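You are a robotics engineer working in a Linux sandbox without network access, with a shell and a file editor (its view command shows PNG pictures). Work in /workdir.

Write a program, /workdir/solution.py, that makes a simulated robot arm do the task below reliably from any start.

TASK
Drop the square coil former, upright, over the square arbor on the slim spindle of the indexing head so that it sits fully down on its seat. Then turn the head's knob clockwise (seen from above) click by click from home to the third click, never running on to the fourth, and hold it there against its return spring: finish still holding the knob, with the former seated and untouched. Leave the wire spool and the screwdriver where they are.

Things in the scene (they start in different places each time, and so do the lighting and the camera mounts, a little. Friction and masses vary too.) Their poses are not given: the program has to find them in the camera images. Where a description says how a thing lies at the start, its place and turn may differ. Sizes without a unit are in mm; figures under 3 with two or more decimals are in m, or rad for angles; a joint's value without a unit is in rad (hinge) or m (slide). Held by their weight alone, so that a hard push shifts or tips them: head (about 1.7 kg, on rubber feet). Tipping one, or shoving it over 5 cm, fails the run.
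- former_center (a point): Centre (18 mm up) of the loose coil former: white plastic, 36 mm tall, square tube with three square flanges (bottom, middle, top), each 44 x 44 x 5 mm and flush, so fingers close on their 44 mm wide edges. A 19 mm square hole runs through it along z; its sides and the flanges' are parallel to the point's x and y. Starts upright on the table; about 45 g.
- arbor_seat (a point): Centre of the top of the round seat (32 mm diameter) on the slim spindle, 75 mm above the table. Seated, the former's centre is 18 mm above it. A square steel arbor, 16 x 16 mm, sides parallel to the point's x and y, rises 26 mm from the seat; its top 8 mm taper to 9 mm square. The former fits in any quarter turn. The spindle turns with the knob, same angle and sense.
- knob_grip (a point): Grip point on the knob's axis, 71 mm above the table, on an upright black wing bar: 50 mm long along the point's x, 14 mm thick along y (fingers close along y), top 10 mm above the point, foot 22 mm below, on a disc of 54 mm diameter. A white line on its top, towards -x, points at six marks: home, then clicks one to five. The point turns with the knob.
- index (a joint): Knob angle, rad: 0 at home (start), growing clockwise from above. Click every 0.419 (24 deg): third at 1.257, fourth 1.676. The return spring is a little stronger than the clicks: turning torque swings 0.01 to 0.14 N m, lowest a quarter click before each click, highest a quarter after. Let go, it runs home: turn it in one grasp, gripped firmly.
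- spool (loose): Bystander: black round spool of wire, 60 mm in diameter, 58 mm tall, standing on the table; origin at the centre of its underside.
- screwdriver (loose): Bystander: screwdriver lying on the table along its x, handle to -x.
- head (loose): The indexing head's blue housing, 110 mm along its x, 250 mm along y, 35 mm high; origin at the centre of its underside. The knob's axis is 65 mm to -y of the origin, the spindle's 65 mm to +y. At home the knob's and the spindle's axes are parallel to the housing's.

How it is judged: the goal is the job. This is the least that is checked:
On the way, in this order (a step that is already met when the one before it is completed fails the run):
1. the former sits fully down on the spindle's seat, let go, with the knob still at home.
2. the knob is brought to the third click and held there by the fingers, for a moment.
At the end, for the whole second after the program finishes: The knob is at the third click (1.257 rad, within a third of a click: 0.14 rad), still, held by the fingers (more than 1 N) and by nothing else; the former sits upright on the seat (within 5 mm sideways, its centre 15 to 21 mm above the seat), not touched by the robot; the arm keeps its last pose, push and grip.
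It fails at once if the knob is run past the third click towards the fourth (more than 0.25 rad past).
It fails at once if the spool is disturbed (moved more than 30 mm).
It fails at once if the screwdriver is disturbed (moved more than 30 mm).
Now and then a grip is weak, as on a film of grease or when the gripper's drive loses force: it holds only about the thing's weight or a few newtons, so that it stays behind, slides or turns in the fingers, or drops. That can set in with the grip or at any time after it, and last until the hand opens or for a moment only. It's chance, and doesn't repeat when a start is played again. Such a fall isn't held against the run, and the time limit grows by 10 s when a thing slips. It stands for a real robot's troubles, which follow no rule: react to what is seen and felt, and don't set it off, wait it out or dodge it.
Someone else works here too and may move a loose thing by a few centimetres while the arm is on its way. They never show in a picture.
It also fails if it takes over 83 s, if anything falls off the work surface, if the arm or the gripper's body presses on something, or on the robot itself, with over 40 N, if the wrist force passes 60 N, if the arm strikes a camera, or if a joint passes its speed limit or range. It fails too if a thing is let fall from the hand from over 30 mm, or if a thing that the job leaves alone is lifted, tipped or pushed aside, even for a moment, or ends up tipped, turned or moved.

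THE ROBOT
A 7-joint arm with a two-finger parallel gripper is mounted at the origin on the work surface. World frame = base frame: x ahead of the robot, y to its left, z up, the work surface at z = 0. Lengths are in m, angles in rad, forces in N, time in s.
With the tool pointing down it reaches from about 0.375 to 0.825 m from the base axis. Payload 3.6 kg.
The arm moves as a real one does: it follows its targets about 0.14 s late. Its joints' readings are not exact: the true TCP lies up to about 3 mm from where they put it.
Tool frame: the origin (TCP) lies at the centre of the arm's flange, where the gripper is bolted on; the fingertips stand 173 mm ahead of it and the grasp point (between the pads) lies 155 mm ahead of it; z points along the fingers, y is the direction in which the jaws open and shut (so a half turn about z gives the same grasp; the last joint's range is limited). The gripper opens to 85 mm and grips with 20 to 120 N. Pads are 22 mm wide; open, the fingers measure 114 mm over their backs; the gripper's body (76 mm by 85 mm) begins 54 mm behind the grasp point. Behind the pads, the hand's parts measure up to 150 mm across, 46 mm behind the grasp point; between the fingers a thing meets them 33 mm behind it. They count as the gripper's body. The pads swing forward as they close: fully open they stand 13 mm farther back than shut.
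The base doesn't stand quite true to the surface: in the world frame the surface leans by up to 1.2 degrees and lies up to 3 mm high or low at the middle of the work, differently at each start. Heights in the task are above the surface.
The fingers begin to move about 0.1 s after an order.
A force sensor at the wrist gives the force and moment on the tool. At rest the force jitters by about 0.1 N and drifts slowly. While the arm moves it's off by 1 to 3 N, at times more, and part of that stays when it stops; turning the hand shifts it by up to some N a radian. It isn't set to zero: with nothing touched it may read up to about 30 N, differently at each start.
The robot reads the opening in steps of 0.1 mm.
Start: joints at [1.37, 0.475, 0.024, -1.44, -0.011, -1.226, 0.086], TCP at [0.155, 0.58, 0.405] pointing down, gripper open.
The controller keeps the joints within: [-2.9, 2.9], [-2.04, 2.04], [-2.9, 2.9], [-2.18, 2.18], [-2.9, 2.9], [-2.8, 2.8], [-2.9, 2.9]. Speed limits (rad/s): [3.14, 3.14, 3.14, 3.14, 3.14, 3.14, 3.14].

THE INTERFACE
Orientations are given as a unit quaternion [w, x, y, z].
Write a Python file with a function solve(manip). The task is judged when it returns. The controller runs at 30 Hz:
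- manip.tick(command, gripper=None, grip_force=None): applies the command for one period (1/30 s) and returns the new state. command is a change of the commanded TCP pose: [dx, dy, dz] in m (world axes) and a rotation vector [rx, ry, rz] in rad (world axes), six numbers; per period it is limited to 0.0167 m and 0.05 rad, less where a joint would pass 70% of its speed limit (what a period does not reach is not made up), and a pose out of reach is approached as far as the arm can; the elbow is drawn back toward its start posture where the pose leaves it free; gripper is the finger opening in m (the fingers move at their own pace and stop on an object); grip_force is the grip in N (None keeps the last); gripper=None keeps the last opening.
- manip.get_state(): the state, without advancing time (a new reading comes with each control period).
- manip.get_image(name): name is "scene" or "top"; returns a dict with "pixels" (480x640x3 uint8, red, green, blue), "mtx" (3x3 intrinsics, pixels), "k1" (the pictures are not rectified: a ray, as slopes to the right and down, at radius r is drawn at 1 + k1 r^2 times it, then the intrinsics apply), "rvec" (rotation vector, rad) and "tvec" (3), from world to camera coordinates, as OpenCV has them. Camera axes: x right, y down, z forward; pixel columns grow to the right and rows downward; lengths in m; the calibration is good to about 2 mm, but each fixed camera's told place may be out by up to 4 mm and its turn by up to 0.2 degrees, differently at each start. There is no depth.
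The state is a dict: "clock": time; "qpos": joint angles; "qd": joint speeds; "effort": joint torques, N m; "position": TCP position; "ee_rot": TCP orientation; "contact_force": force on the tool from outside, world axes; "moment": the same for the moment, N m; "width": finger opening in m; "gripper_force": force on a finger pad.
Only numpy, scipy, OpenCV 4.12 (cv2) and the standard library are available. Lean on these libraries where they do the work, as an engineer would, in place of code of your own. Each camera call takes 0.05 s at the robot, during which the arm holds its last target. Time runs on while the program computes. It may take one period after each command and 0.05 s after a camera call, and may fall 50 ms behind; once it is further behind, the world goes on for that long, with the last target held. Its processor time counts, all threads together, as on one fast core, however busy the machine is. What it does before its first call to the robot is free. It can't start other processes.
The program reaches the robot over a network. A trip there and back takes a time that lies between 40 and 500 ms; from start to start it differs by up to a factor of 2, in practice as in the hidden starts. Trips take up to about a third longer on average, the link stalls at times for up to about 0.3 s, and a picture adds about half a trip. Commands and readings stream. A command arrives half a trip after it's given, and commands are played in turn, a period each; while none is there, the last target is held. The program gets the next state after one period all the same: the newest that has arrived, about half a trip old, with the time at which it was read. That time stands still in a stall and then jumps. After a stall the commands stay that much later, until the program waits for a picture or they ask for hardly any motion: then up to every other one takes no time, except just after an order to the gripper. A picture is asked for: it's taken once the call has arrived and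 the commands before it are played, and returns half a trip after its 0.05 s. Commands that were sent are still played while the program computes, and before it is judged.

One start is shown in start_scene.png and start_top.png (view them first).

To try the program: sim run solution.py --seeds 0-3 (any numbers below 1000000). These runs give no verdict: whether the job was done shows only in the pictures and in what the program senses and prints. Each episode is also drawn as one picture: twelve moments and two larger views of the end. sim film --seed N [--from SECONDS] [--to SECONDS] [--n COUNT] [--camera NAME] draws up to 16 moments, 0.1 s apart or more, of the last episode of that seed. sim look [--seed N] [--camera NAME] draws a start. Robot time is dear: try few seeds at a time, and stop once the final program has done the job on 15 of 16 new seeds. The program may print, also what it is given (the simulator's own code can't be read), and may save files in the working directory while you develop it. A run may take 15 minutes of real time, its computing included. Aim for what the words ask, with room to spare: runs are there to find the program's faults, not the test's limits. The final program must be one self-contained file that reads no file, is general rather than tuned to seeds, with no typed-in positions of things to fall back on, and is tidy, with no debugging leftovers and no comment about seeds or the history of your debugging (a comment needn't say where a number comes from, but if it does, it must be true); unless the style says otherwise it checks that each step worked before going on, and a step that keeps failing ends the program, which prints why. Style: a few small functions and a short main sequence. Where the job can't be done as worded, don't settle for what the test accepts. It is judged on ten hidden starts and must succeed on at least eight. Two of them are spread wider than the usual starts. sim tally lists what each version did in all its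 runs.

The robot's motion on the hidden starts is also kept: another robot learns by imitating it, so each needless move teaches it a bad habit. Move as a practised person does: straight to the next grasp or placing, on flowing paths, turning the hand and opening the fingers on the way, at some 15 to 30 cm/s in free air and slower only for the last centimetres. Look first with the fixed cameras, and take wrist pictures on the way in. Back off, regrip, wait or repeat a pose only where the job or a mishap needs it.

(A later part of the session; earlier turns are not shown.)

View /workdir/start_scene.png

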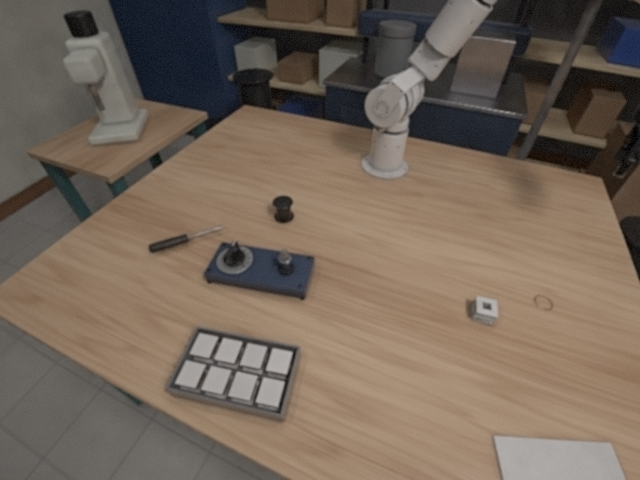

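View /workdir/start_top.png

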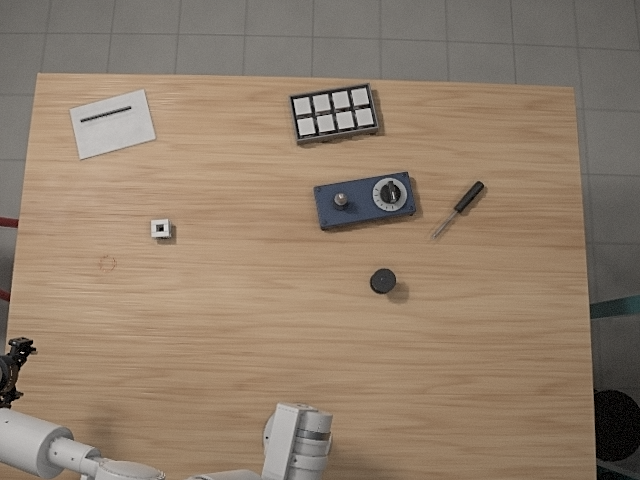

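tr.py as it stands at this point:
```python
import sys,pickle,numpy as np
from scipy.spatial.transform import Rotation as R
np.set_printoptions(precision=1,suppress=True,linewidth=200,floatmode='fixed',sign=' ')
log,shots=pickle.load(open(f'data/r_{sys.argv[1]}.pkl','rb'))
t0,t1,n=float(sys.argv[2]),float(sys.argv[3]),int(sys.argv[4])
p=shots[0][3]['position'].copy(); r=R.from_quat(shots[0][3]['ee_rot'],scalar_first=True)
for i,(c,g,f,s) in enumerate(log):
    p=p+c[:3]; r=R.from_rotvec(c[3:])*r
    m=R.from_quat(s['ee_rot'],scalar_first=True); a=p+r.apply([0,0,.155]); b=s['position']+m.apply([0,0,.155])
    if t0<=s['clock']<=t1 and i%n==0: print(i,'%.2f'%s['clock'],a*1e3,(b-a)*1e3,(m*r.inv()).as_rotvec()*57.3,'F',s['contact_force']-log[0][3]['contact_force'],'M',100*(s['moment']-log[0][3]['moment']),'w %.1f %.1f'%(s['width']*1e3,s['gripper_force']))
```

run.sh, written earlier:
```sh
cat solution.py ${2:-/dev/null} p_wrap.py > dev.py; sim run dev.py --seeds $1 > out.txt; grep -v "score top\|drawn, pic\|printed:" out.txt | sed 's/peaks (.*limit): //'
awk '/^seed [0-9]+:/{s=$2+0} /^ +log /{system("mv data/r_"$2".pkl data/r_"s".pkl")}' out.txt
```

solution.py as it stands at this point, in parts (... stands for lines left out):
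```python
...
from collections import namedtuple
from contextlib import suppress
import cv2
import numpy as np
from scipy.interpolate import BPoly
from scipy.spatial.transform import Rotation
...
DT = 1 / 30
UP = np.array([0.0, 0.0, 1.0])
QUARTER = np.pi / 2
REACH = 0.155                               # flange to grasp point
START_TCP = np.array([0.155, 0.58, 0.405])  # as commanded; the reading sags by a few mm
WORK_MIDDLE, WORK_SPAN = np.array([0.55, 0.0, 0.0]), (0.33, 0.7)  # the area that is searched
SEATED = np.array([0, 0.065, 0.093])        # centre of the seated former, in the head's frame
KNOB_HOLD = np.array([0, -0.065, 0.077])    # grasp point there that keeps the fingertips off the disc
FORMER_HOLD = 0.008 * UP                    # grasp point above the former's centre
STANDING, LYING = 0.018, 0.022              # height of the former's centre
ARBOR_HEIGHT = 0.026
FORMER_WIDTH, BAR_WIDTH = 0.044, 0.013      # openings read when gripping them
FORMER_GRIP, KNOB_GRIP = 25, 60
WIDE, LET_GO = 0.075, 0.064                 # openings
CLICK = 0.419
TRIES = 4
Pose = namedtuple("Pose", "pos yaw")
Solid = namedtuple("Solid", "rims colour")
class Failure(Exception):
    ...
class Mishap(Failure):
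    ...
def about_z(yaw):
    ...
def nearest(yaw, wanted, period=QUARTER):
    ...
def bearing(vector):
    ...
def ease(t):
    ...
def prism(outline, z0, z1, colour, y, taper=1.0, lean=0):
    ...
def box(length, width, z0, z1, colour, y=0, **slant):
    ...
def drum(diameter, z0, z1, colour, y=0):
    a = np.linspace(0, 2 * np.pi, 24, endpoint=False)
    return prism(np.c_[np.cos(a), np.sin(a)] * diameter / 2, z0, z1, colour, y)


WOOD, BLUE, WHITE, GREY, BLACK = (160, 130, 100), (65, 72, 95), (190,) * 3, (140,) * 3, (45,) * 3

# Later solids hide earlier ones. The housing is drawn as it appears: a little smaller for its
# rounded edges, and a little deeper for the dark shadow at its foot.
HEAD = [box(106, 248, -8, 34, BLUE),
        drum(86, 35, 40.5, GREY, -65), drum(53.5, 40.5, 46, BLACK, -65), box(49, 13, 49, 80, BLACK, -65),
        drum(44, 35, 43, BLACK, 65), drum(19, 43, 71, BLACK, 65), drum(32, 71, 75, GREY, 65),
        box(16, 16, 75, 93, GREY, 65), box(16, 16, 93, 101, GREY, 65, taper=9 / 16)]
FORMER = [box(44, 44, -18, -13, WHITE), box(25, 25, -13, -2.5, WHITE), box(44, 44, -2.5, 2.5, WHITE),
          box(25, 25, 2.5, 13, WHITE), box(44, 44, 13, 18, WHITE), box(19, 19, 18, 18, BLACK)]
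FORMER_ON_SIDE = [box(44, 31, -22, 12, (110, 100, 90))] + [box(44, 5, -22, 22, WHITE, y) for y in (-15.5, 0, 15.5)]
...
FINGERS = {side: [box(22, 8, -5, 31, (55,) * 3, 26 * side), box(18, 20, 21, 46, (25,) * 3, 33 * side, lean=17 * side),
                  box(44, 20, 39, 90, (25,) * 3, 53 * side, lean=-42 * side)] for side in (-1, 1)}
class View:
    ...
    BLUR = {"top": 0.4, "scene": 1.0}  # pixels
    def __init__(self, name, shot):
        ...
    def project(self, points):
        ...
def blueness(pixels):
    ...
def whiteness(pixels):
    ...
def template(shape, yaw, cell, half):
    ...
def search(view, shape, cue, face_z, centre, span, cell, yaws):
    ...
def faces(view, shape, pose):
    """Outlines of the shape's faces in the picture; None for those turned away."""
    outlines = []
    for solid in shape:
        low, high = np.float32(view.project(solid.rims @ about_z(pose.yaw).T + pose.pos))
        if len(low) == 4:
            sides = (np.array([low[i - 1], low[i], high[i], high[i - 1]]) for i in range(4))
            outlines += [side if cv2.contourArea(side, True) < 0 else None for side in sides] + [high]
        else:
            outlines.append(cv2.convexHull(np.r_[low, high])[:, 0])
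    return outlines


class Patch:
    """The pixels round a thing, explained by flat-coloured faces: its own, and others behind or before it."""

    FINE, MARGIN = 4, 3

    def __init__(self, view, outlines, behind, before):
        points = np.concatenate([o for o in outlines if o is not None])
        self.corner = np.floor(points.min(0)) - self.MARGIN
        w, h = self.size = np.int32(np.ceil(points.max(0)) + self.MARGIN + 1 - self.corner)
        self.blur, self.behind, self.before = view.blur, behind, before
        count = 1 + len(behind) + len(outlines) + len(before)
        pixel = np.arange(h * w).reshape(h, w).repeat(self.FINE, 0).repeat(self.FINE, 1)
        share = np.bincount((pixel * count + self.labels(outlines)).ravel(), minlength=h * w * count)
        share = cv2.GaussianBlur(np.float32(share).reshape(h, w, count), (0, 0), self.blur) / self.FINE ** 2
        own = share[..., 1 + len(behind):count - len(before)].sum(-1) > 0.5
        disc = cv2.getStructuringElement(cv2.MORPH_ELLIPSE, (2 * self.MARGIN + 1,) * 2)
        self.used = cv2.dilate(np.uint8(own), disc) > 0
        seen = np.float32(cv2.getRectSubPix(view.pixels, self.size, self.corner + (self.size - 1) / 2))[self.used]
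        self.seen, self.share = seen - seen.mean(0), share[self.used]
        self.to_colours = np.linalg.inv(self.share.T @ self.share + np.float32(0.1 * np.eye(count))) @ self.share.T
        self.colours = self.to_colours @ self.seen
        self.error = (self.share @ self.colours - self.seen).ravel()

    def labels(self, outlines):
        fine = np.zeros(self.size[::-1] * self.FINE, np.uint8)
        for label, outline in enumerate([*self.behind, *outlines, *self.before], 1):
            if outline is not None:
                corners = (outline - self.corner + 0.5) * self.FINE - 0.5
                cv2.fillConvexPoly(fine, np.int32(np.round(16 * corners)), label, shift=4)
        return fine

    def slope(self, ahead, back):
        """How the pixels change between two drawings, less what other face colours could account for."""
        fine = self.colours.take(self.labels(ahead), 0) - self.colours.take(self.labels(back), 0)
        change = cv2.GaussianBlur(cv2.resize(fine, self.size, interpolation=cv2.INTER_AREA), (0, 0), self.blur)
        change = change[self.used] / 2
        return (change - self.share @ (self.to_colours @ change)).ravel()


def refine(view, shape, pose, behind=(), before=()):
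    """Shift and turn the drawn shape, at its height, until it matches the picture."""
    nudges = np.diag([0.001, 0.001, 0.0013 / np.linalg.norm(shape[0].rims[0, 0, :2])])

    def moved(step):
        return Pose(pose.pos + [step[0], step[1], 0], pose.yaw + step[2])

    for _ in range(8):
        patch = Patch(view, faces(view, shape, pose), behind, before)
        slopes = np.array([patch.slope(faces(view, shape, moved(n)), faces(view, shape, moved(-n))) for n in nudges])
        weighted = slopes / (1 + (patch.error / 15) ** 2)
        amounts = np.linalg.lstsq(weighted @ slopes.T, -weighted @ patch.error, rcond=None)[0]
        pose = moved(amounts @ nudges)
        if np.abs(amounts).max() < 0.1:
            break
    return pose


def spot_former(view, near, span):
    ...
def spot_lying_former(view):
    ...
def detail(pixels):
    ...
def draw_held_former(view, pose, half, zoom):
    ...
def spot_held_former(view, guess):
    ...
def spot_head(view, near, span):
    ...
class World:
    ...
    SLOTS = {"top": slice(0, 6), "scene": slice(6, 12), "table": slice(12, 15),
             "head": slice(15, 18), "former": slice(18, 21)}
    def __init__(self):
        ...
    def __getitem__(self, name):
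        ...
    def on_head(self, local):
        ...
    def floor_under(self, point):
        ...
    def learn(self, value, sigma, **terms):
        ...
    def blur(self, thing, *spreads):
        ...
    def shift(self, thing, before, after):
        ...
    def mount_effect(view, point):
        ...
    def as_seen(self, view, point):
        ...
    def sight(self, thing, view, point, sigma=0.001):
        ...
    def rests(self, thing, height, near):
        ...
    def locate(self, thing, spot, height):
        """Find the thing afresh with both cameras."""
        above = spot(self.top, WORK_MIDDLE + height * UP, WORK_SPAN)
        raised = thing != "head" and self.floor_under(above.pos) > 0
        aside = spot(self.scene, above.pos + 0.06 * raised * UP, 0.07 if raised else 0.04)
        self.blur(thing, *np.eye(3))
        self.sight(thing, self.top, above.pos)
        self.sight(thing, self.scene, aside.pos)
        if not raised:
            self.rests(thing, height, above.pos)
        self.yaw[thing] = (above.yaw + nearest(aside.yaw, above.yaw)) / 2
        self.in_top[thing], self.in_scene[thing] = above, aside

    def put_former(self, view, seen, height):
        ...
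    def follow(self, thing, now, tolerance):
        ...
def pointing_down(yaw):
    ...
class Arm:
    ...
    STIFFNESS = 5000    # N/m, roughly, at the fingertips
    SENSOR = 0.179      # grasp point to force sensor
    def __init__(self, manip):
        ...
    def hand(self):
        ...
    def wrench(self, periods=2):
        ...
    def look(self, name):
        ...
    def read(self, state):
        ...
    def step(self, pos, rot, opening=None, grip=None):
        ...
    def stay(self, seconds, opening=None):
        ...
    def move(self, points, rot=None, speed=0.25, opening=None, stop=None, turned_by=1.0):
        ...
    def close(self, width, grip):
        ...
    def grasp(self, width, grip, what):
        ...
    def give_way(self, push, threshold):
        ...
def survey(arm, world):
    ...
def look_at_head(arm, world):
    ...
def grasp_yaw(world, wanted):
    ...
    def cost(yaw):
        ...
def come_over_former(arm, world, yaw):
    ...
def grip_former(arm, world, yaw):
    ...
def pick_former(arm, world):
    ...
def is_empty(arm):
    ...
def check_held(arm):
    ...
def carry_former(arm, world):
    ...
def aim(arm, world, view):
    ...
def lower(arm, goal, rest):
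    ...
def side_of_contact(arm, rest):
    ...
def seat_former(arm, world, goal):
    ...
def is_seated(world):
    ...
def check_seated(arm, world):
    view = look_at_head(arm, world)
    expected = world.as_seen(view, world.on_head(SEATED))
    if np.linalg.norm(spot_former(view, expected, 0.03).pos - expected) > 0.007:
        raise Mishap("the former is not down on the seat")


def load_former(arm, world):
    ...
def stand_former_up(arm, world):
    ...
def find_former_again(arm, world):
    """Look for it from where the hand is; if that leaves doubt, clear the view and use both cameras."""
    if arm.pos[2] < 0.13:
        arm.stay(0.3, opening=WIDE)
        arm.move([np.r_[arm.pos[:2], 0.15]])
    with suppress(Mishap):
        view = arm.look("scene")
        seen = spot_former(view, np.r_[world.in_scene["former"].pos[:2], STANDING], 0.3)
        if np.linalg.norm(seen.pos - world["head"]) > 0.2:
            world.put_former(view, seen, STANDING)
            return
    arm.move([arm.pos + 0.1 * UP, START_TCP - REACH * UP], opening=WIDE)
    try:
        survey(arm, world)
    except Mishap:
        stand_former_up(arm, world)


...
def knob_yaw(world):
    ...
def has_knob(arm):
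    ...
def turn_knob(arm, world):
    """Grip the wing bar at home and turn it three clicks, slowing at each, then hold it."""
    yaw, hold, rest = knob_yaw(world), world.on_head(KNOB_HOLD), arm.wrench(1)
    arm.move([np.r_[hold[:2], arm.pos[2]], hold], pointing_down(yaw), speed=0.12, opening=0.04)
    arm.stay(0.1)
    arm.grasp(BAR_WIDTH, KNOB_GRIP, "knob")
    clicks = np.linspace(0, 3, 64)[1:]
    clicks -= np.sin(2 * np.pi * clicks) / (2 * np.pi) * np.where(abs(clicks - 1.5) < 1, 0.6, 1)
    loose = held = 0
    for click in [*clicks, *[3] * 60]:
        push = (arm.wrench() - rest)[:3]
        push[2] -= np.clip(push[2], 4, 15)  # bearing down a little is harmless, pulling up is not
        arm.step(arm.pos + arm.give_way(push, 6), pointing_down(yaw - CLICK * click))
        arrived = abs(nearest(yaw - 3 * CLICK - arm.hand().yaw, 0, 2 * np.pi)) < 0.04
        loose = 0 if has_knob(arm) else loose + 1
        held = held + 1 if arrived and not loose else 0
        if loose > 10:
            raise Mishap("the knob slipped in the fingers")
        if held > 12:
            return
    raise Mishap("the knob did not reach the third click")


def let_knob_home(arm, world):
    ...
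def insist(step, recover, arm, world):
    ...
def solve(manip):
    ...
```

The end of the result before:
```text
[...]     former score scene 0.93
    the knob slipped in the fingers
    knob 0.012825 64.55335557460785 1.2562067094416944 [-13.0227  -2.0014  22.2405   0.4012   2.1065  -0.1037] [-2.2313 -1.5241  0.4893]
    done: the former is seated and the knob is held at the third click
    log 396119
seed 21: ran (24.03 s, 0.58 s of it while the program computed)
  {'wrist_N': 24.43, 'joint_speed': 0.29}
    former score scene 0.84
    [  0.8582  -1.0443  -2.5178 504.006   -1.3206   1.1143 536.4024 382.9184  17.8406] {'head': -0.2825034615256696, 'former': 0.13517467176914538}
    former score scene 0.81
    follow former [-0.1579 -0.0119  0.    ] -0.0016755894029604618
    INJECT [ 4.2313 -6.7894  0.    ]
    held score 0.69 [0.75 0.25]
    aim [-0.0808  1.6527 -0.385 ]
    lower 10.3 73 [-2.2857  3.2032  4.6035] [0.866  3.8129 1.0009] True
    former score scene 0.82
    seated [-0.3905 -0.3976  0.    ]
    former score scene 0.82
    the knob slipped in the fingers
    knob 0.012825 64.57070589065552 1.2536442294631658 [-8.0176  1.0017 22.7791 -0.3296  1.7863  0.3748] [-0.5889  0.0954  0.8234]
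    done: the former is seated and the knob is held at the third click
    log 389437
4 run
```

```bash
cd /workdir; cp data/r_1[89].pkl data/r_2[01].pkl old/; cat > t13.py <<'E'
from solution import *
import pickle,sys
np.set_printoptions(precision=1,suppress=True,linewidth=200,floatmode='fixed',sign=' ')
def hand(st):
    a=Arm.__new__(Arm);a.state=st;return a.hand()
O=[];ims=[]
for f in sys.argv[1:]:
    log,shots=pickle.load(open(f,'rb')); V=[View(s[0],s[1]) for s in shots]
    if abs(shots[3][3]['width']-.044)>.002: continue
    class A: look=staticmethod(lambda n:V[n=='scene'])
    w=World();survey(A,w); H=w.in_scene['head']; H2=spot_head(V[4],H.pos,.03); s=w.as_seen(V[1],w.on_head(SEATED))
    p0=spot_former(V[4],s,.03); p=refine(V[4],FORMER,p0,faces(V[4],HEAD,H))
    rel=[l for l in log if l[1]==.064][0][3]; h=hand(shots[3][3]); g=p.pos+h.pos-hand(rel).pos+.0045*UP
    q=spot_held_former(V[3],Pose(g,h.yaw)); q=V[3].eye+(q-V[3].eye)*(g-V[3].eye)[2]/(q-V[3].eye)[2]
    o=np.r_[(p0.pos-s)[:2],(p.pos-s)[:2],(q-g)[:2],(H2.pos-H.pos)[:2]]*1e3; F=(rel['contact_force']-shots[3][3]['contact_force'])[:2]; O.append(np.r_[o,F])
    print(f,'seated plain',o[:2],'behind',o[2:4],'held-seated',o[4:6],'headmove',o[6:],'F',F)
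    v=V[1];c=np.round(v.project(s-.01*UP));im=cv2.convertScaleAbs(cv2.resize(cv2.getRectSubPix(v.pixels,(31,31),c),None,fx=10,fy=10,interpolation=2),alpha=1.5)
    for so in (HEAD[6],HEAD[8]): cv2.polylines(im,[np.int32((v.project((so.rims[1]-SEATED)@about_z(H.yaw).T+s)-c+15.5)*10)],True,(0,255,0))
    ims.append(im)
print(np.mean(O,0),np.std(O,0))
while len(ims)%6: ims.append(ims[0]*0)
cv2.imwrite('pics/a.png',np.vstack([np.hstack(ims[i:i+6]) for i in range(0,len(ims),6)])[...,::-1])
E
python3 t13.py old/r_?.pkl old/r_1[89].pkl old/r_2[01].pkl
cat > x_drop.py <<'E'

_cf=carry_former; _n=[0]
def carry_former(arm,world):
    k=22+int(abs(world.top.eye[0])*1e6)%30; step=arm.step
    def st(p,r,o=None,g=None):
        _n[0]+=1; step(p,r,.046 if _n[0]==k else 0 if _n[0]==k+8 else o,g)
    if not _n[0]: arm.step=st
    return _cf(arm,world)
E
bash run.sh 12-15 x_drop.py
```

View /workdir/pics/a.png

```text
old/r_1.pkl seated plain [ 0.3  0.2] behind [ 0.8  0.5] held-seated [-1.9 -2.0] headmove [ 1.4  0.1] F [-1.2 -0.1]
old/r_2.pkl seated plain [-1.7  1.0] behind [ 0.6  0.9] held-seated [-2.3 -2.4] headmove [-0.0  0.3] F [-1.6 -3.5]
old/r_3.pkl seated plain [-2.8  1.1] behind [ 0.1  1.1] held-seated [-2.0 -3.2] headmove [ 0.1  0.2] F [-1.4 -0.7]
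old/r_4.pkl seated plain [ 0.4  1.2] behind [ 0.7  1.1] held-seated [-2.3 -0.7] headmove [-0.1  0.2] F [-0.4 -0.4]
old/r_5.pkl seated plain [-2.3  1.6] behind [-1.1  1.6] held-seated [ 1.9 -2.6] headmove [ 0.4  0.3] F [ 0.1 -0.6]
old/r_6.pkl seated plain [-2.0  0.7] behind [-1.5  0.7] held-seated [ 0.2 -0.5] headmove [ 0.1  1.3] F [-2.9 -0.5]
old/r_7.pkl seated plain [-1.4 -0.1] behind [ 0.4 -0.2] held-seated [-0.7 -3.8] headmove [-0.5  0.3] F [-1.0 -4.2]
old/r_8.pkl seated plain [-1.8 -0.5] behind [-1.6 -0.6] held-seated [ 0.9 -0.3] headmove [ 0.1 -0.7] F [-2.9 -0.4]
old/r_18.pkl seated plain [-6.3 -2.2] behind [-5.4 -2.5] held-seated [ 0.0  0.0] headmove [-1.4  0.2] F [ 0.2 -0.6]
old/r_19.pkl seated plain [-3.7 -4.1] behind [-2.6 -4.8] held-seated [-0.9  0.2] headmove [-0.9 -0.4] F [-0.6  2.3]
old/r_20.pkl seated plain [-4.1  0.9] behind [-3.6  0.9] held-seated [ 1.4  0.4] headmove [ 0.5 -1.1] F [-0.4  0.1]
old/r_21.pkl seated plain [-0.2 -0.9] behind [ 2.4 -1.6] held-seated [ 0.4 -1.5] headmove [-0.7 -0.2] F [ 1.0  3.6]
[-2.1 -0.1 -0.9 -0.2 -0.5 -1.4 -0.1  0.0 -0.9 -0.4] [ 1.8  1.6  2.1  1.8  1.4  1.4  0.7  0.6  1.1  2.0]
seed 12: ran (37.34 s, 0.81 s of it while the program computed)
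  {'wrist_N': 25.31, 'joint_speed': 0.5}
    former score scene 0.86
    [ -0.5596   0.4625   0.5601 503.6608 -80.7686  -0.7209 602.0238 271.7404  17.6061] {'head': -0.22456692256856564, 'former': 0.1462808913314742}
    former score scene 0.84
    follow former [ 0.1267 -0.0471  0.    ] -0.00061176876209873
    the former slipped out of the fingers
    former score scene 0.64
    lying score 0.78 Pose(pos=array([0.586, 0.07 , 0.022]), yaw=0.0)
    former score scene 0.81
    follow former [ 2.9542 13.2413 -0.    ] -0.009301989292327839
    held score 0.66 [1.5 0. ]
    aim [-1.342   3.0666 -0.0158]
    lower 29.8 62 [ 0.0081 -0.3305  4.3325] [-0.1721 -0.0348  0.4732] False
    former score scene 0.76
    seated [-4.0419 -1.0427  0.    ]
    former score scene 0.76
    knob 0.012825 64.86103534698486 1.255489889970291 [-2.9495 -1.6321 23.2886  0.0943  0.3032  0.5614] [-0.2407 -0.2582  1.71  ]
    done: the former is seated and the knob is held at the third click
    log 26543
seed 13: ran (17.27 s, 0.42 s of it while the program computed)
  {'wrist_N': 29.66, 'joint_speed': 0.26}; upsets: ['former was moved 32 mm at 2.0 s']
    former score scene 0.9
    [  0.4064  -0.3543   4.6435 520.6972 -14.956    0.3362 509.5524 433.0395  20.5259] {'head': -0.16611195903526943, 'former': 1.0724277473363457}
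    former score scene 0.88
    follow former [-16.6717 -27.8849   0.    ] -0.07598878635261164
    held score 0.73 [ 0.   -0.25]
    aim [-0.3647 -0.1215  0.3838]
    lower 9.5 62 [ 0.2943 -0.9861  4.2898] [-0.4441 -0.4037  0.0055] False
    former score scene 0.86
    seated [-0.7643  0.6601  0.    ]
    former score scene 0.86
    knob 0.01269 64.97276186943054 1.2592460532118879 [-5.1069  0.0441 28.412   0.2543  1.384   0.7872] [-0.5281  0.0181  1.917 ]
    done: the former is seated and the knob is held at the third click
    log 133506
seed 14: ran (20.62 s, 0.5 s of it while the program computed)
  {'wrist_N': 22.36, 'joint_speed': 0.38}
    former score scene 0.78
    [  -0.5963    2.4892   -6.9244  498.632  -196.5264    0.7303  427.5495  190.1669   15.5737] {'head': 0.2523947906861376, 'former': 1.0659484449501533}
    former score scene 0.76
    follow former [0.0676 0.1263 0.    ] 0.006568356428316324
    the former slipped out of the fingers
    former score scene 0.78
    former score scene 0.77
    follow former [-0.3327  0.0892  0.    ] -0.021176797123228508
    held score 0.7 [ 1.5 -0.5]
    aim [-2.0651  3.0053  0.8114]
    lower 13.4 60 [-0.3342 -0.2235  4.5933] [-0.9296 -0.6012 -0.0155] False
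    former score scene 0.8
    seated [-0.6126 -0.6085  0.    ]
    former score scene 0.8
    knob 0.012825 64.40099716186523 1.252825991165256 [ 0.0344  1.2106 21.5633  0.2631 -0.1459  0.2375] [ 0.3086 -0.0333  0.7566]
    done: the former is seated and the knob is held at the third click
    log 384970
seed 15: ran (38.96 s, 0.93 s of it while the program computed)
  {'wrist_N': 25.41, 'joint_speed': 0.44}
    former score scene 0.82
    [  -0.9102    3.0477   12.1988  509.809  -101.4109   -2.6431  593.3679  294.1888   21.0542] {'head': -0.30814372057510553, 'former': 0.5270861377191246}
    former score scene 0.76
    follow former [0.036  0.0115 0.    ] -0.0026536628642366278
    the former slipped out of the fingers
    former score scene 0.6
    lying score 0.78 Pose(pos=array([0.63 , 0.108, 0.022]), yaw=2.792526803190927)
    former score scene 0.73
    follow former [-6.7795  5.5378  0.    ] 0.10798899464062561
    held score 0.53 [ 0.   -1.75]
    aim [-2.6005 -0.9828  2.4888]
    lower 31.3 65 [-0.5007 -2.503   4.3755] [-1.0392 -3.1389  1.3634] True
    former score scene 0.82
    seated [-1.5007 -0.7625  0.    ]
    former score scene 0.82
    knob 0.01269 63.0562698841095 1.2551779780870298 [-0.8619 -1.6687 17.9967  0.0507  0.026   0.0179] [-0.7178  0.0703  0.7269]
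    done: the former is seated and the knob is held at the third click
    log 204231
4 run
```

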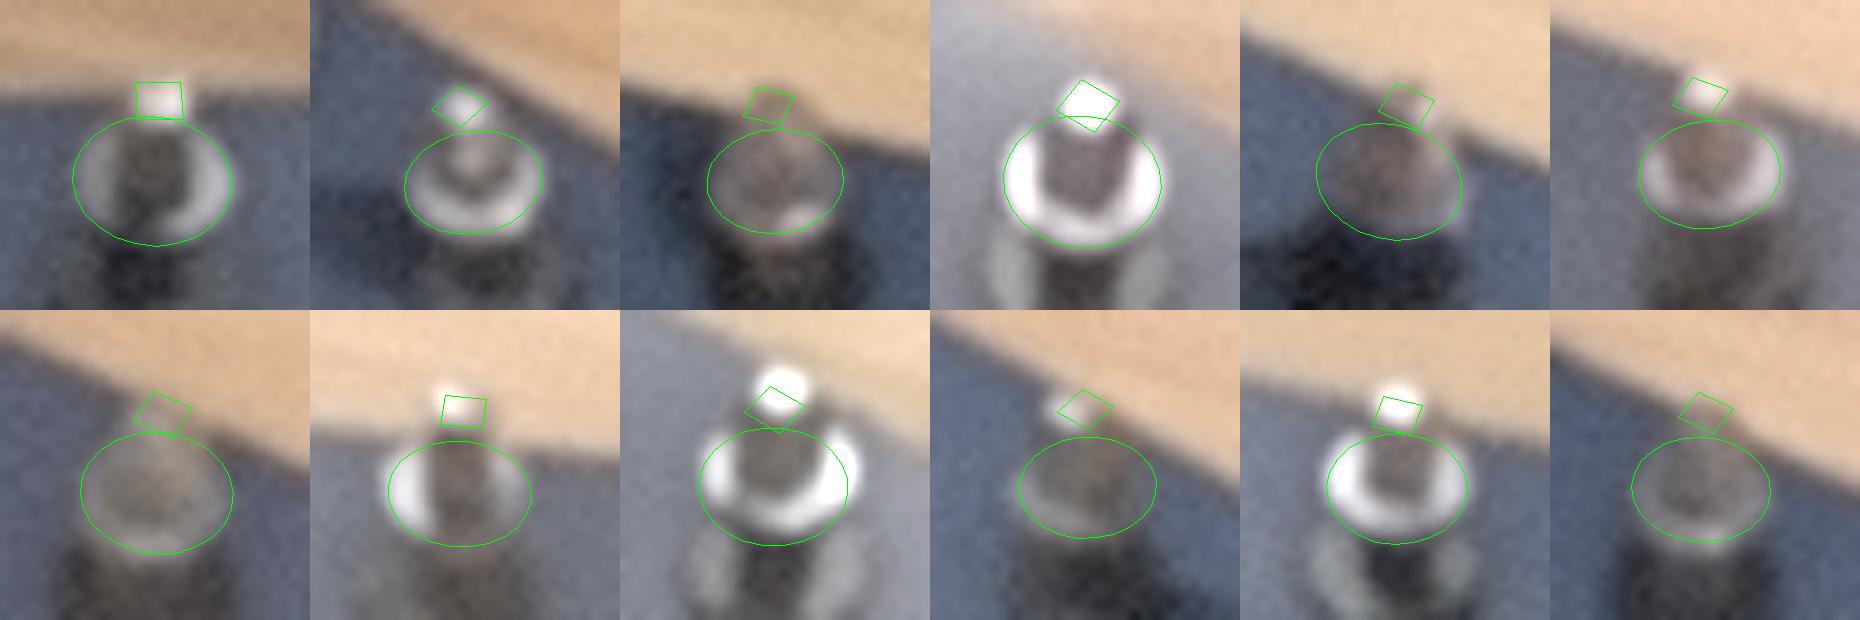

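```bash
cd /workdir; cp data/r_1[2-5].pkl old/; cat > t14.py <<'E'
from solution import *
import pickle,sys
np.set_printoptions(precision=1,suppress=True,linewidth=200,floatmode='fixed',sign=' ')
src=open('solution.py').read()
D=[]
for f in sys.argv[1:]:
    log,shots=pickle.load(open(f,'rb')); V=[View(s[0],s[1]) for s in shots]
    k=[i for i,s in enumerate(shots) if abs(s[3]['width']-.064)<.002][0]
    class A: look=staticmethod(lambda n:V[n=='scene'])
    w=World();survey(A,w); H=w.in_scene['head']; s=H.pos+about_z(H.yaw)@SEATED
    p=refine(V[k],FORMER,spot_former(V[k],s,.03),faces(V[k],HEAD,H)); D.append((V[1],H,p.pos))
def test(name,reps,fn=None):
    s=src
    for a,b in reps: assert a in s,a; s=s.replace(a,b)
    G={};exec(s,G);E=[]
    for v,H,p in D:
        h=G['spot_head'](v,H.pos,.03)
        if fn: h=fn(G,v,h)
        E.append(((p-h.pos-about_z(h.yaw)@SEATED)@about_z(bearing(v.eye-p)))[:2]*1e3)
    E=np.array(E);print(name,E.mean(0),E.std(0),'\n',E.T);return E
m=[("own = share[..., 1 + len(behind):","own = share[..., (5 if count==26 else 1) + len(behind):")]
g=[("        self.to_colours = np.linalg.inv(self.share.T @ self.share + np.float32(0.1 * np.eye(count))) @ self.share.T","""        uv=np.float32(np.argwhere(self.used)/[h,w]-.5); big=np.argsort(self.share.sum(0))[-3:]
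        self.share=np.c_[self.share,self.share[:,big]*uv[:,:1],self.share[:,big]*uv[:,1:]]
        self.to_colours = np.linalg.inv(self.share.T @ self.share + np.float32(0.1 * np.eye(count+6))) @ self.share.T""")]
ft=lambda z:[("248, -8, 34",f"248, {z}, 34")]
test('base',[]);test('mask',m);test('grad',g);test('mask+grad',m+g);test('mask+grad foot3',m+g+ft(3));test('grad foot3',g+ft(3))
def sp(G,v,h):
    S=[Solid(s.rims-[0,.065,0],s.colour) for s in G['HEAD'][4:]]; o=about_z(h.yaw)@[0,.065,0]
    p=G['refine'](v,S,Pose(h.pos+o,h.yaw),G['faces'](v,G['HEAD'][:4],h)); return Pose(p.pos-o,h.yaw)
fix=[("pose.yaw + step[2])","pose.yaw + step[2]*(len(shape)!=5))")]
test('spindle',fix,sp);test('mask spindle',m+fix,sp)
E
OMP_NUM_THREADS=1 python3 t14.py old/r_?.pkl old/r_1[234589].pkl old/r_2[01].pkl
```

```text
base [-1.0 -0.3] [ 2.2  1.5] 
 [[ 1.1 -0.1  0.7  0.9 -1.6 -0.5 -0.8 -1.3 -3.0  0.6  1.4 -2.9 -6.3 -4.6 -1.9  1.7]
 [-0.1 -1.4  0.4  1.1  0.7  1.4 -0.7 -1.0 -0.9  0.1 -0.3 -2.1 -0.5 -3.5  2.9 -1.3]]
mask [ 0.1 -0.2] [ 1.7  1.1] 
 [[ 1.7 -0.3 -0.3  2.9  0.1  1.3 -0.8  2.2 -1.8  0.8  0.1 -1.9 -1.4 -3.2  0.8  2.2]
 [-0.1 -1.7  0.9  1.1  0.6  0.7 -0.5 -1.2  0.3  0.2  0.4 -0.5 -2.2 -1.9  1.9 -1.2]]
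grad [-3.8  0.3] [ 4.3  1.5] 
 [[ -0.3  -1.9 -10.2   2.1   0.3   1.5  -9.1   0.2  -6.2   1.1 -10.3  -8.9  -2.3  -7.3  -2.3  -6.2]
 [ -0.4  -3.1   1.5   0.9   0.1   0.6   0.3   0.5   2.8   0.1   0.9   0.8  -2.1  -1.2   3.1   0.7]]
mask+grad [-0.4 -0.2] [ 1.9  1.2] 
 [[ 2.2 -1.0 -0.5  2.1  0.3  1.3 -1.1  0.7 -2.9  0.7 -0.5 -2.9 -1.5 -4.8 -0.4  1.9]
 [-0.3 -2.3  0.1  1.1  0.1 -0.1 -0.5 -0.2  1.2  0.0  0.4  0.8 -2.4 -2.1  1.6 -1.3]]
mask+grad foot3 [-0.4 -0.3] [ 1.9  1.2] 
 [[ 2.2 -1.0 -0.6  1.8  0.3  1.3 -1.2  0.7 -3.0  0.6 -0.6 -2.7 -1.4 -4.9 -0.2  1.8]
 [-0.4 -2.4  0.1  1.0  0.1 -0.2 -0.5 -0.2  1.2  0.0  0.3  0.6 -2.4 -2.0  2.0 -1.3]]
grad foot3 [-0.7 -0.3] [ 1.8  1.4] 
 [[ 1.2 -1.1 -0.9  1.7  0.1  0.7 -1.2  0.0 -3.1  0.3 -0.8 -3.5 -1.4 -5.1 -0.0  1.2]
 [-0.4 -1.8 -0.1  1.3 -0.1  0.5 -0.5  0.9 -0.1  0.3 -0.2 -1.2 -2.4 -2.6  3.5 -1.2]]
spindle [ 0.3 -0.0] [ 1.6  1.6] 
 [[ 1.4  2.0  1.3  1.3  0.5  0.5 -0.3 -0.1 -1.8  1.2  2.0  0.1 -1.0 -4.5  1.4  0.8]
 [ 0.8 -0.7 -0.1  0.5  2.3 -0.5  0.9  0.6 -0.0  0.2  0.7  1.2 -2.5 -3.9  1.9 -1.9]]
mask spindle [-0.5  0.3] [ 2.2  1.1] 
 [[ 0.5  1.0  1.4  0.5  0.5  0.2 -2.2 -0.2 -4.6 -3.7  1.6  3.0 -1.2 -4.9 -0.1  0.2]
 [ 0.2 -0.1 -0.2  0.5  0.8 -0.3  1.0  0.9  1.7 -0.4  1.8  1.4 -2.5  0.2  1.4 -1.8]]
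```

```bash
cd /workdir; python3 - <<'E'
s=open('src.py').read()
def rep(a,b):
    global s
    assert a in s,a
    s=s.replace(a,b)
rep("        own = share[..., 1 + len(behind):","        # The four lowest sides are left out: they merge with the thing's shadow.\n        own = share[..., 5 + len(behind):")
rep('''# Later solids hide earlier ones. The housing is drawn as it appears: a little smaller for its
# rounded edges, and a little deeper for the dark shadow at its foot.''',"# Later solids hide earlier ones. The housing is drawn a little small, as its rounded edges make it look.")
rep("248, -8, 34","248, 0, 34")
rep("expected) > 0.007","expected) > 0.009"); rep("push[2], 4, 15)","push[2], 4, 10)")
rep("START_TCP - REACH * UP], opening=WIDE)","START_TCP - REACH * UP], pointing_down(bearing(START_TCP) / 2), opening=WIDE)")
# layers behind/before are not used any more
rep("explained by flat-coloured faces: its own, and others behind or before it.","explained by its faces and a background, each of one colour.")
rep("view, outlines, behind, before):","view, outlines):"); rep("self.blur, self.behind, self.before = view.blur, behind, before\n        count = 1 + len(behind) + len(outlines) + len(before)","self.blur, count = view.blur, 1 + len(outlines)")
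rep("5 + len(behind):count - len(before)]","5:]"); rep("[*self.behind, *outlines, *self.before]","outlines"); rep(", behind=(), before=()",""); rep("pose), behind, before)","pose))")
rep("raised = thing != \"head\" and","raised = thing == \"former\" and")
open('src.py','w').write(s)
E
grep -v "# DBG" src.py > solution.py; awk 'length>120' solution.py; wc -l solution.py
for a in "8 2.88 2.92" "18 2.78 2.82" "20 2.78 2.82" "13 1.98 2.02"; do python3 tr.py $a 1 | head -1 | cut -c1-60; done; sed -n 1,80p solution.py; sed -n 130,185p solution.py
```

```bash
cd /workdir; sim run solution.py --seeds 100-107 | sed 's/peaks (.*limit): //' | grep -v "printed:\|drawn"; cat > ends.py <<'E'
import sys,glob,os,cv2,numpy as np
r=[]
for k in range(int(sys.argv[1]),int(sys.argv[2])+1):
    im=cv2.imread(max(glob.glob(f'pics/film_*_{k}.png'),key=os.path.getmtime))[675:,600:]
    r.append(cv2.resize(im[140:320,160:400],None,fx=2,fy=2,interpolation=2)); cv2.putText(r[-1],str(k),(5,25),0,.8,(0,255,255),2)
cv2.imwrite('pics/a.png',np.vstack([np.hstack(r[i:i+4]) for i in range(0,len(r),4)]))
E
python3 ends.py 100 107
```

View /workdir/pics/a.png

```text
726 solution.py
63 2.90 [ 494.8  232.4  121.1] [-70.9  75.9  53.2] [ 0.2 -0.
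58 2.78 [ 490.0  259.8  137.9] [-88.7  85.9  48.0] [ 0.1 -0.
56 2.79 [ 505.6  280.5  154.1] [-107.1   94.1   41.9] [ 0.3 
40 2.02 [ 391.5  482.2  187.1] [-65.2  24.3  24.1] [-0.1 -0.
"""Seat the coil former on the indexing head's arbor, then turn the knob to the third click and hold it."""
from collections import namedtuple
from contextlib import suppress

import cv2
import numpy as np
from scipy.interpolate import BPoly
from scipy.spatial.transform import Rotation

cv2.setNumThreads(1)

DT = 1 / 30
UP = np.array([0.0, 0.0, 1.0])
QUARTER = np.pi / 2
REACH = 0.155                               # flange to grasp point
START_TCP = np.array([0.155, 0.58, 0.405])  # as commanded; the reading sags by a few mm
WORK_MIDDLE, WORK_SPAN = np.array([0.55, 0.0, 0.0]), (0.33, 0.7)  # the area that is searched
SEATED = np.array([0, 0.065, 0.093])        # centre of the seated former, in the head's frame
KNOB_HOLD = np.array([0, -0.065, 0.077])    # grasp point there that keeps the fingertips off the disc
FORMER_HOLD = 0.008 * UP                    # grasp point above the former's centre
STANDING, LYING = 0.018, 0.022              # height of the former's centre
ARBOR_HEIGHT = 0.026
FORMER_WIDTH, BAR_WIDTH = 0.044, 0.013      # openings read when gripping them
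FORMER_GRIP, KNOB_GRIP = 25, 60
WIDE, LET_GO = 0.075, 0.064                 # openings
CLICK = 0.419
TRIES = 4

Pose = namedtuple("Pose", "pos yaw")
Solid = namedtuple("Solid", "rims colour")


class Failure(Exception):
    """The job cannot go on."""


class Mishap(Failure):
    """A step did not work, and may be tried again."""


def about_z(yaw):
    c, s = np.cos(yaw), np.sin(yaw)
    return np.array([[c, -s, 0], [s, c, 0], [0, 0, 1]])


def nearest(yaw, wanted, period=QUARTER):
    """The equivalent of yaw that lies closest to wanted."""
    return yaw + period * np.round((wanted - yaw) / period)


def bearing(vector):
    return np.arctan2(vector[1], vector[0])


def ease(t):
    return t * t * (3 - 2 * t)


# ---------------------------------------------------------------- shapes, in mm

def prism(outline, z0, z1, colour, y, taper=1.0, lean=0):
    rims = [[(u, v + y, z0) for u, v in outline], [(u * taper, v * taper + y + lean, z1) for u, v in outline]]
    return Solid(np.array(rims) / 1000, colour)


def box(length, width, z0, z1, colour, y=0, **slant):
    corners = np.array([[1, 1], [-1, 1], [-1, -1], [1, -1]]) * [length / 2, width / 2]
    return prism(corners, z0, z1, colour, y, **slant)


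def drum(diameter, z0, z1, colour, y=0):
    a = np.linspace(0, 2 * np.pi, 24, endpoint=False)
    return prism(np.c_[np.cos(a), np.sin(a)] * diameter / 2, z0, z1, colour, y)


WOOD, BLUE, WHITE, GREY, BLACK = (160, 130, 100), (65, 72, 95), (190,) * 3, (140,) * 3, (45,) * 3

# Later solids hide earlier ones. The housing is drawn a little small, as its rounded edges make it look.
HEAD = [box(106, 248, 0, 34, BLUE),
        drum(86, 35, 40.5, GREY, -65), drum(53.5, 40.5, 46, BLACK, -65), box(49, 13, 49, 80, BLACK, -65),
def search(view, shape, cue, face_z, centre, span, cell, yaws):
    """Score and pose of the best match within span of centre, in the plane of the shape's top face."""
    half = int(1.1 * np.linalg.norm(shape[0].rims[0, 0, :2]) / cell)
    xs, ys = (cell * np.arange(-n, n + 1) for n in np.int32(np.broadcast_to(span, 2) / cell) + half)
    grid = centre + np.dstack(np.broadcast_arrays(xs[None], ys[:, None], face_z))
    plan = cue(cv2.remap(view.pixels, np.float32(view.project(grid)), None, cv2.INTER_LINEAR, borderValue=WOOD))
    matches = []
    for yaw in yaws:
        scores = cv2.matchTemplate(plan, cue(template(shape, yaw, cell, half)), cv2.TM_CCOEFF_NORMED)
        _, score, _, (col, row) = cv2.minMaxLoc(scores)
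        matches.append((score, Pose(grid[row + half, col + half] - face_z * UP, yaw)))
    return max(matches, key=lambda match: match[0])


def faces(view, shape, pose):
    """Outlines of the shape's faces in the picture; None for those turned away."""
    outlines = []
    for solid in shape:
        low, high = np.float32(view.project(solid.rims @ about_z(pose.yaw).T + pose.pos))
        if len(low) == 4:
            sides = (np.array([low[i - 1], low[i], high[i], high[i - 1]]) for i in range(4))
            outlines += [side if cv2.contourArea(side, True) < 0 else None for side in sides] + [high]
        else:
            outlines.append(cv2.convexHull(np.r_[low, high])[:, 0])
    return outlines


class Patch:
    """The pixels round a thing, explained by its faces and a background, each of one colour."""

    FINE, MARGIN = 4, 3

    def __init__(self, view, outlines):
        points = np.concatenate([o for o in outlines if o is not None])
        self.corner = np.floor(points.min(0)) - self.MARGIN
        w, h = self.size = np.int32(np.ceil(points.max(0)) + self.MARGIN + 1 - self.corner)
        self.blur, count = view.blur, 1 + len(outlines)
        pixel = np.arange(h * w).reshape(h, w).repeat(self.FINE, 0).repeat(self.FINE, 1)
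        share = np.bincount((pixel * count + self.labels(outlines)).ravel(), minlength=h * w * count)
        share = cv2.GaussianBlur(np.float32(share).reshape(h, w, count), (0, 0), self.blur) / self.FINE ** 2
        # The four lowest sides are left out: they merge with the thing's shadow.
        own = share[..., 5:].sum(-1) > 0.5
        disc = cv2.getStructuringElement(cv2.MORPH_ELLIPSE, (2 * self.MARGIN + 1,) * 2)
        self.used = cv2.dilate(np.uint8(own), disc) > 0
        seen = np.float32(cv2.getRectSubPix(view.pixels, self.size, self.corner + (self.size - 1) / 2))[self.used]
        self.seen, self.share = seen - seen.mean(0), share[self.used]
        self.to_colours = np.linalg.inv(self.share.T @ self.share + np.float32(0.1 * np.eye(count))) @ self.share.T
        self.colours = self.to_colours @ self.seen
        self.error = (self.share @ self.colours - self.seen).ravel()

    def labels(self, outlines):
        fine = np.zeros(self.size[::-1] * self.FINE, np.uint8)
        for label, outline in enumerate(outlines, 1):
            if outline is not None:
                corners = (outline - self.corner + 0.5) * self.FINE - 0.5
                cv2.fillConvexPoly(fine, np.int32(np.round(16 * corners)), label, shift=4)
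```

```text
seed 100: ran (17.05 s, 0.45 s of it while the program computed)
  {'wrist_N': 23.33, 'joint_speed': 0.24}
    done: the former is seated and the knob is held at the third click
seed 101: ran (17.25 s, 0.52 s of it while the program computed)
  {'wrist_N': 23.11, 'joint_speed': 0.26}
    done: the former is seated and the knob is held at the third click
seed 102: ran (17.69 s, 0.39 s of it while the program computed)
  {'wrist_N': 29.11, 'joint_speed': 0.26}; upsets: ['former was moved 26 mm at 2.6 s']
    done: the former is seated and the knob is held at the third click
seed 103: ran (17.67 s, 0.39 s of it while the program computed)
  {'wrist_N': 22.15, 'joint_speed': 0.31}; upsets: ['former was moved 18 mm at 2.7 s']
    done: the former is seated and the knob is held at the third click
seed 104: ran (16.02 s, 0.52 s of it while the program computed)
  {'wrist_N': 19.88, 'joint_speed': 0.25}
    done: the former is seated and the knob is held at the third click
seed 105: ran (16.51 s, 0.41 s of it while the program computed)
  {'wrist_N': 27.71, 'joint_speed': 0.32}; upsets: ['former was moved 29 mm at 2.4 s']
    done: the former is seated and the knob is held at the third click
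seed 106: ran (17.76 s, 0.45 s of it while the program computed)
  {'wrist_N': 22.4, 'joint_speed': 0.24}
    done: the former is seated and the knob is held at the third click
seed 107: ran (17.15 s, 0.45 s of it while the program computed)
  {'wrist_N': 28.14, 'joint_speed': 0.24}
    done: the former is seated and the knob is held at the third click
8 run
```

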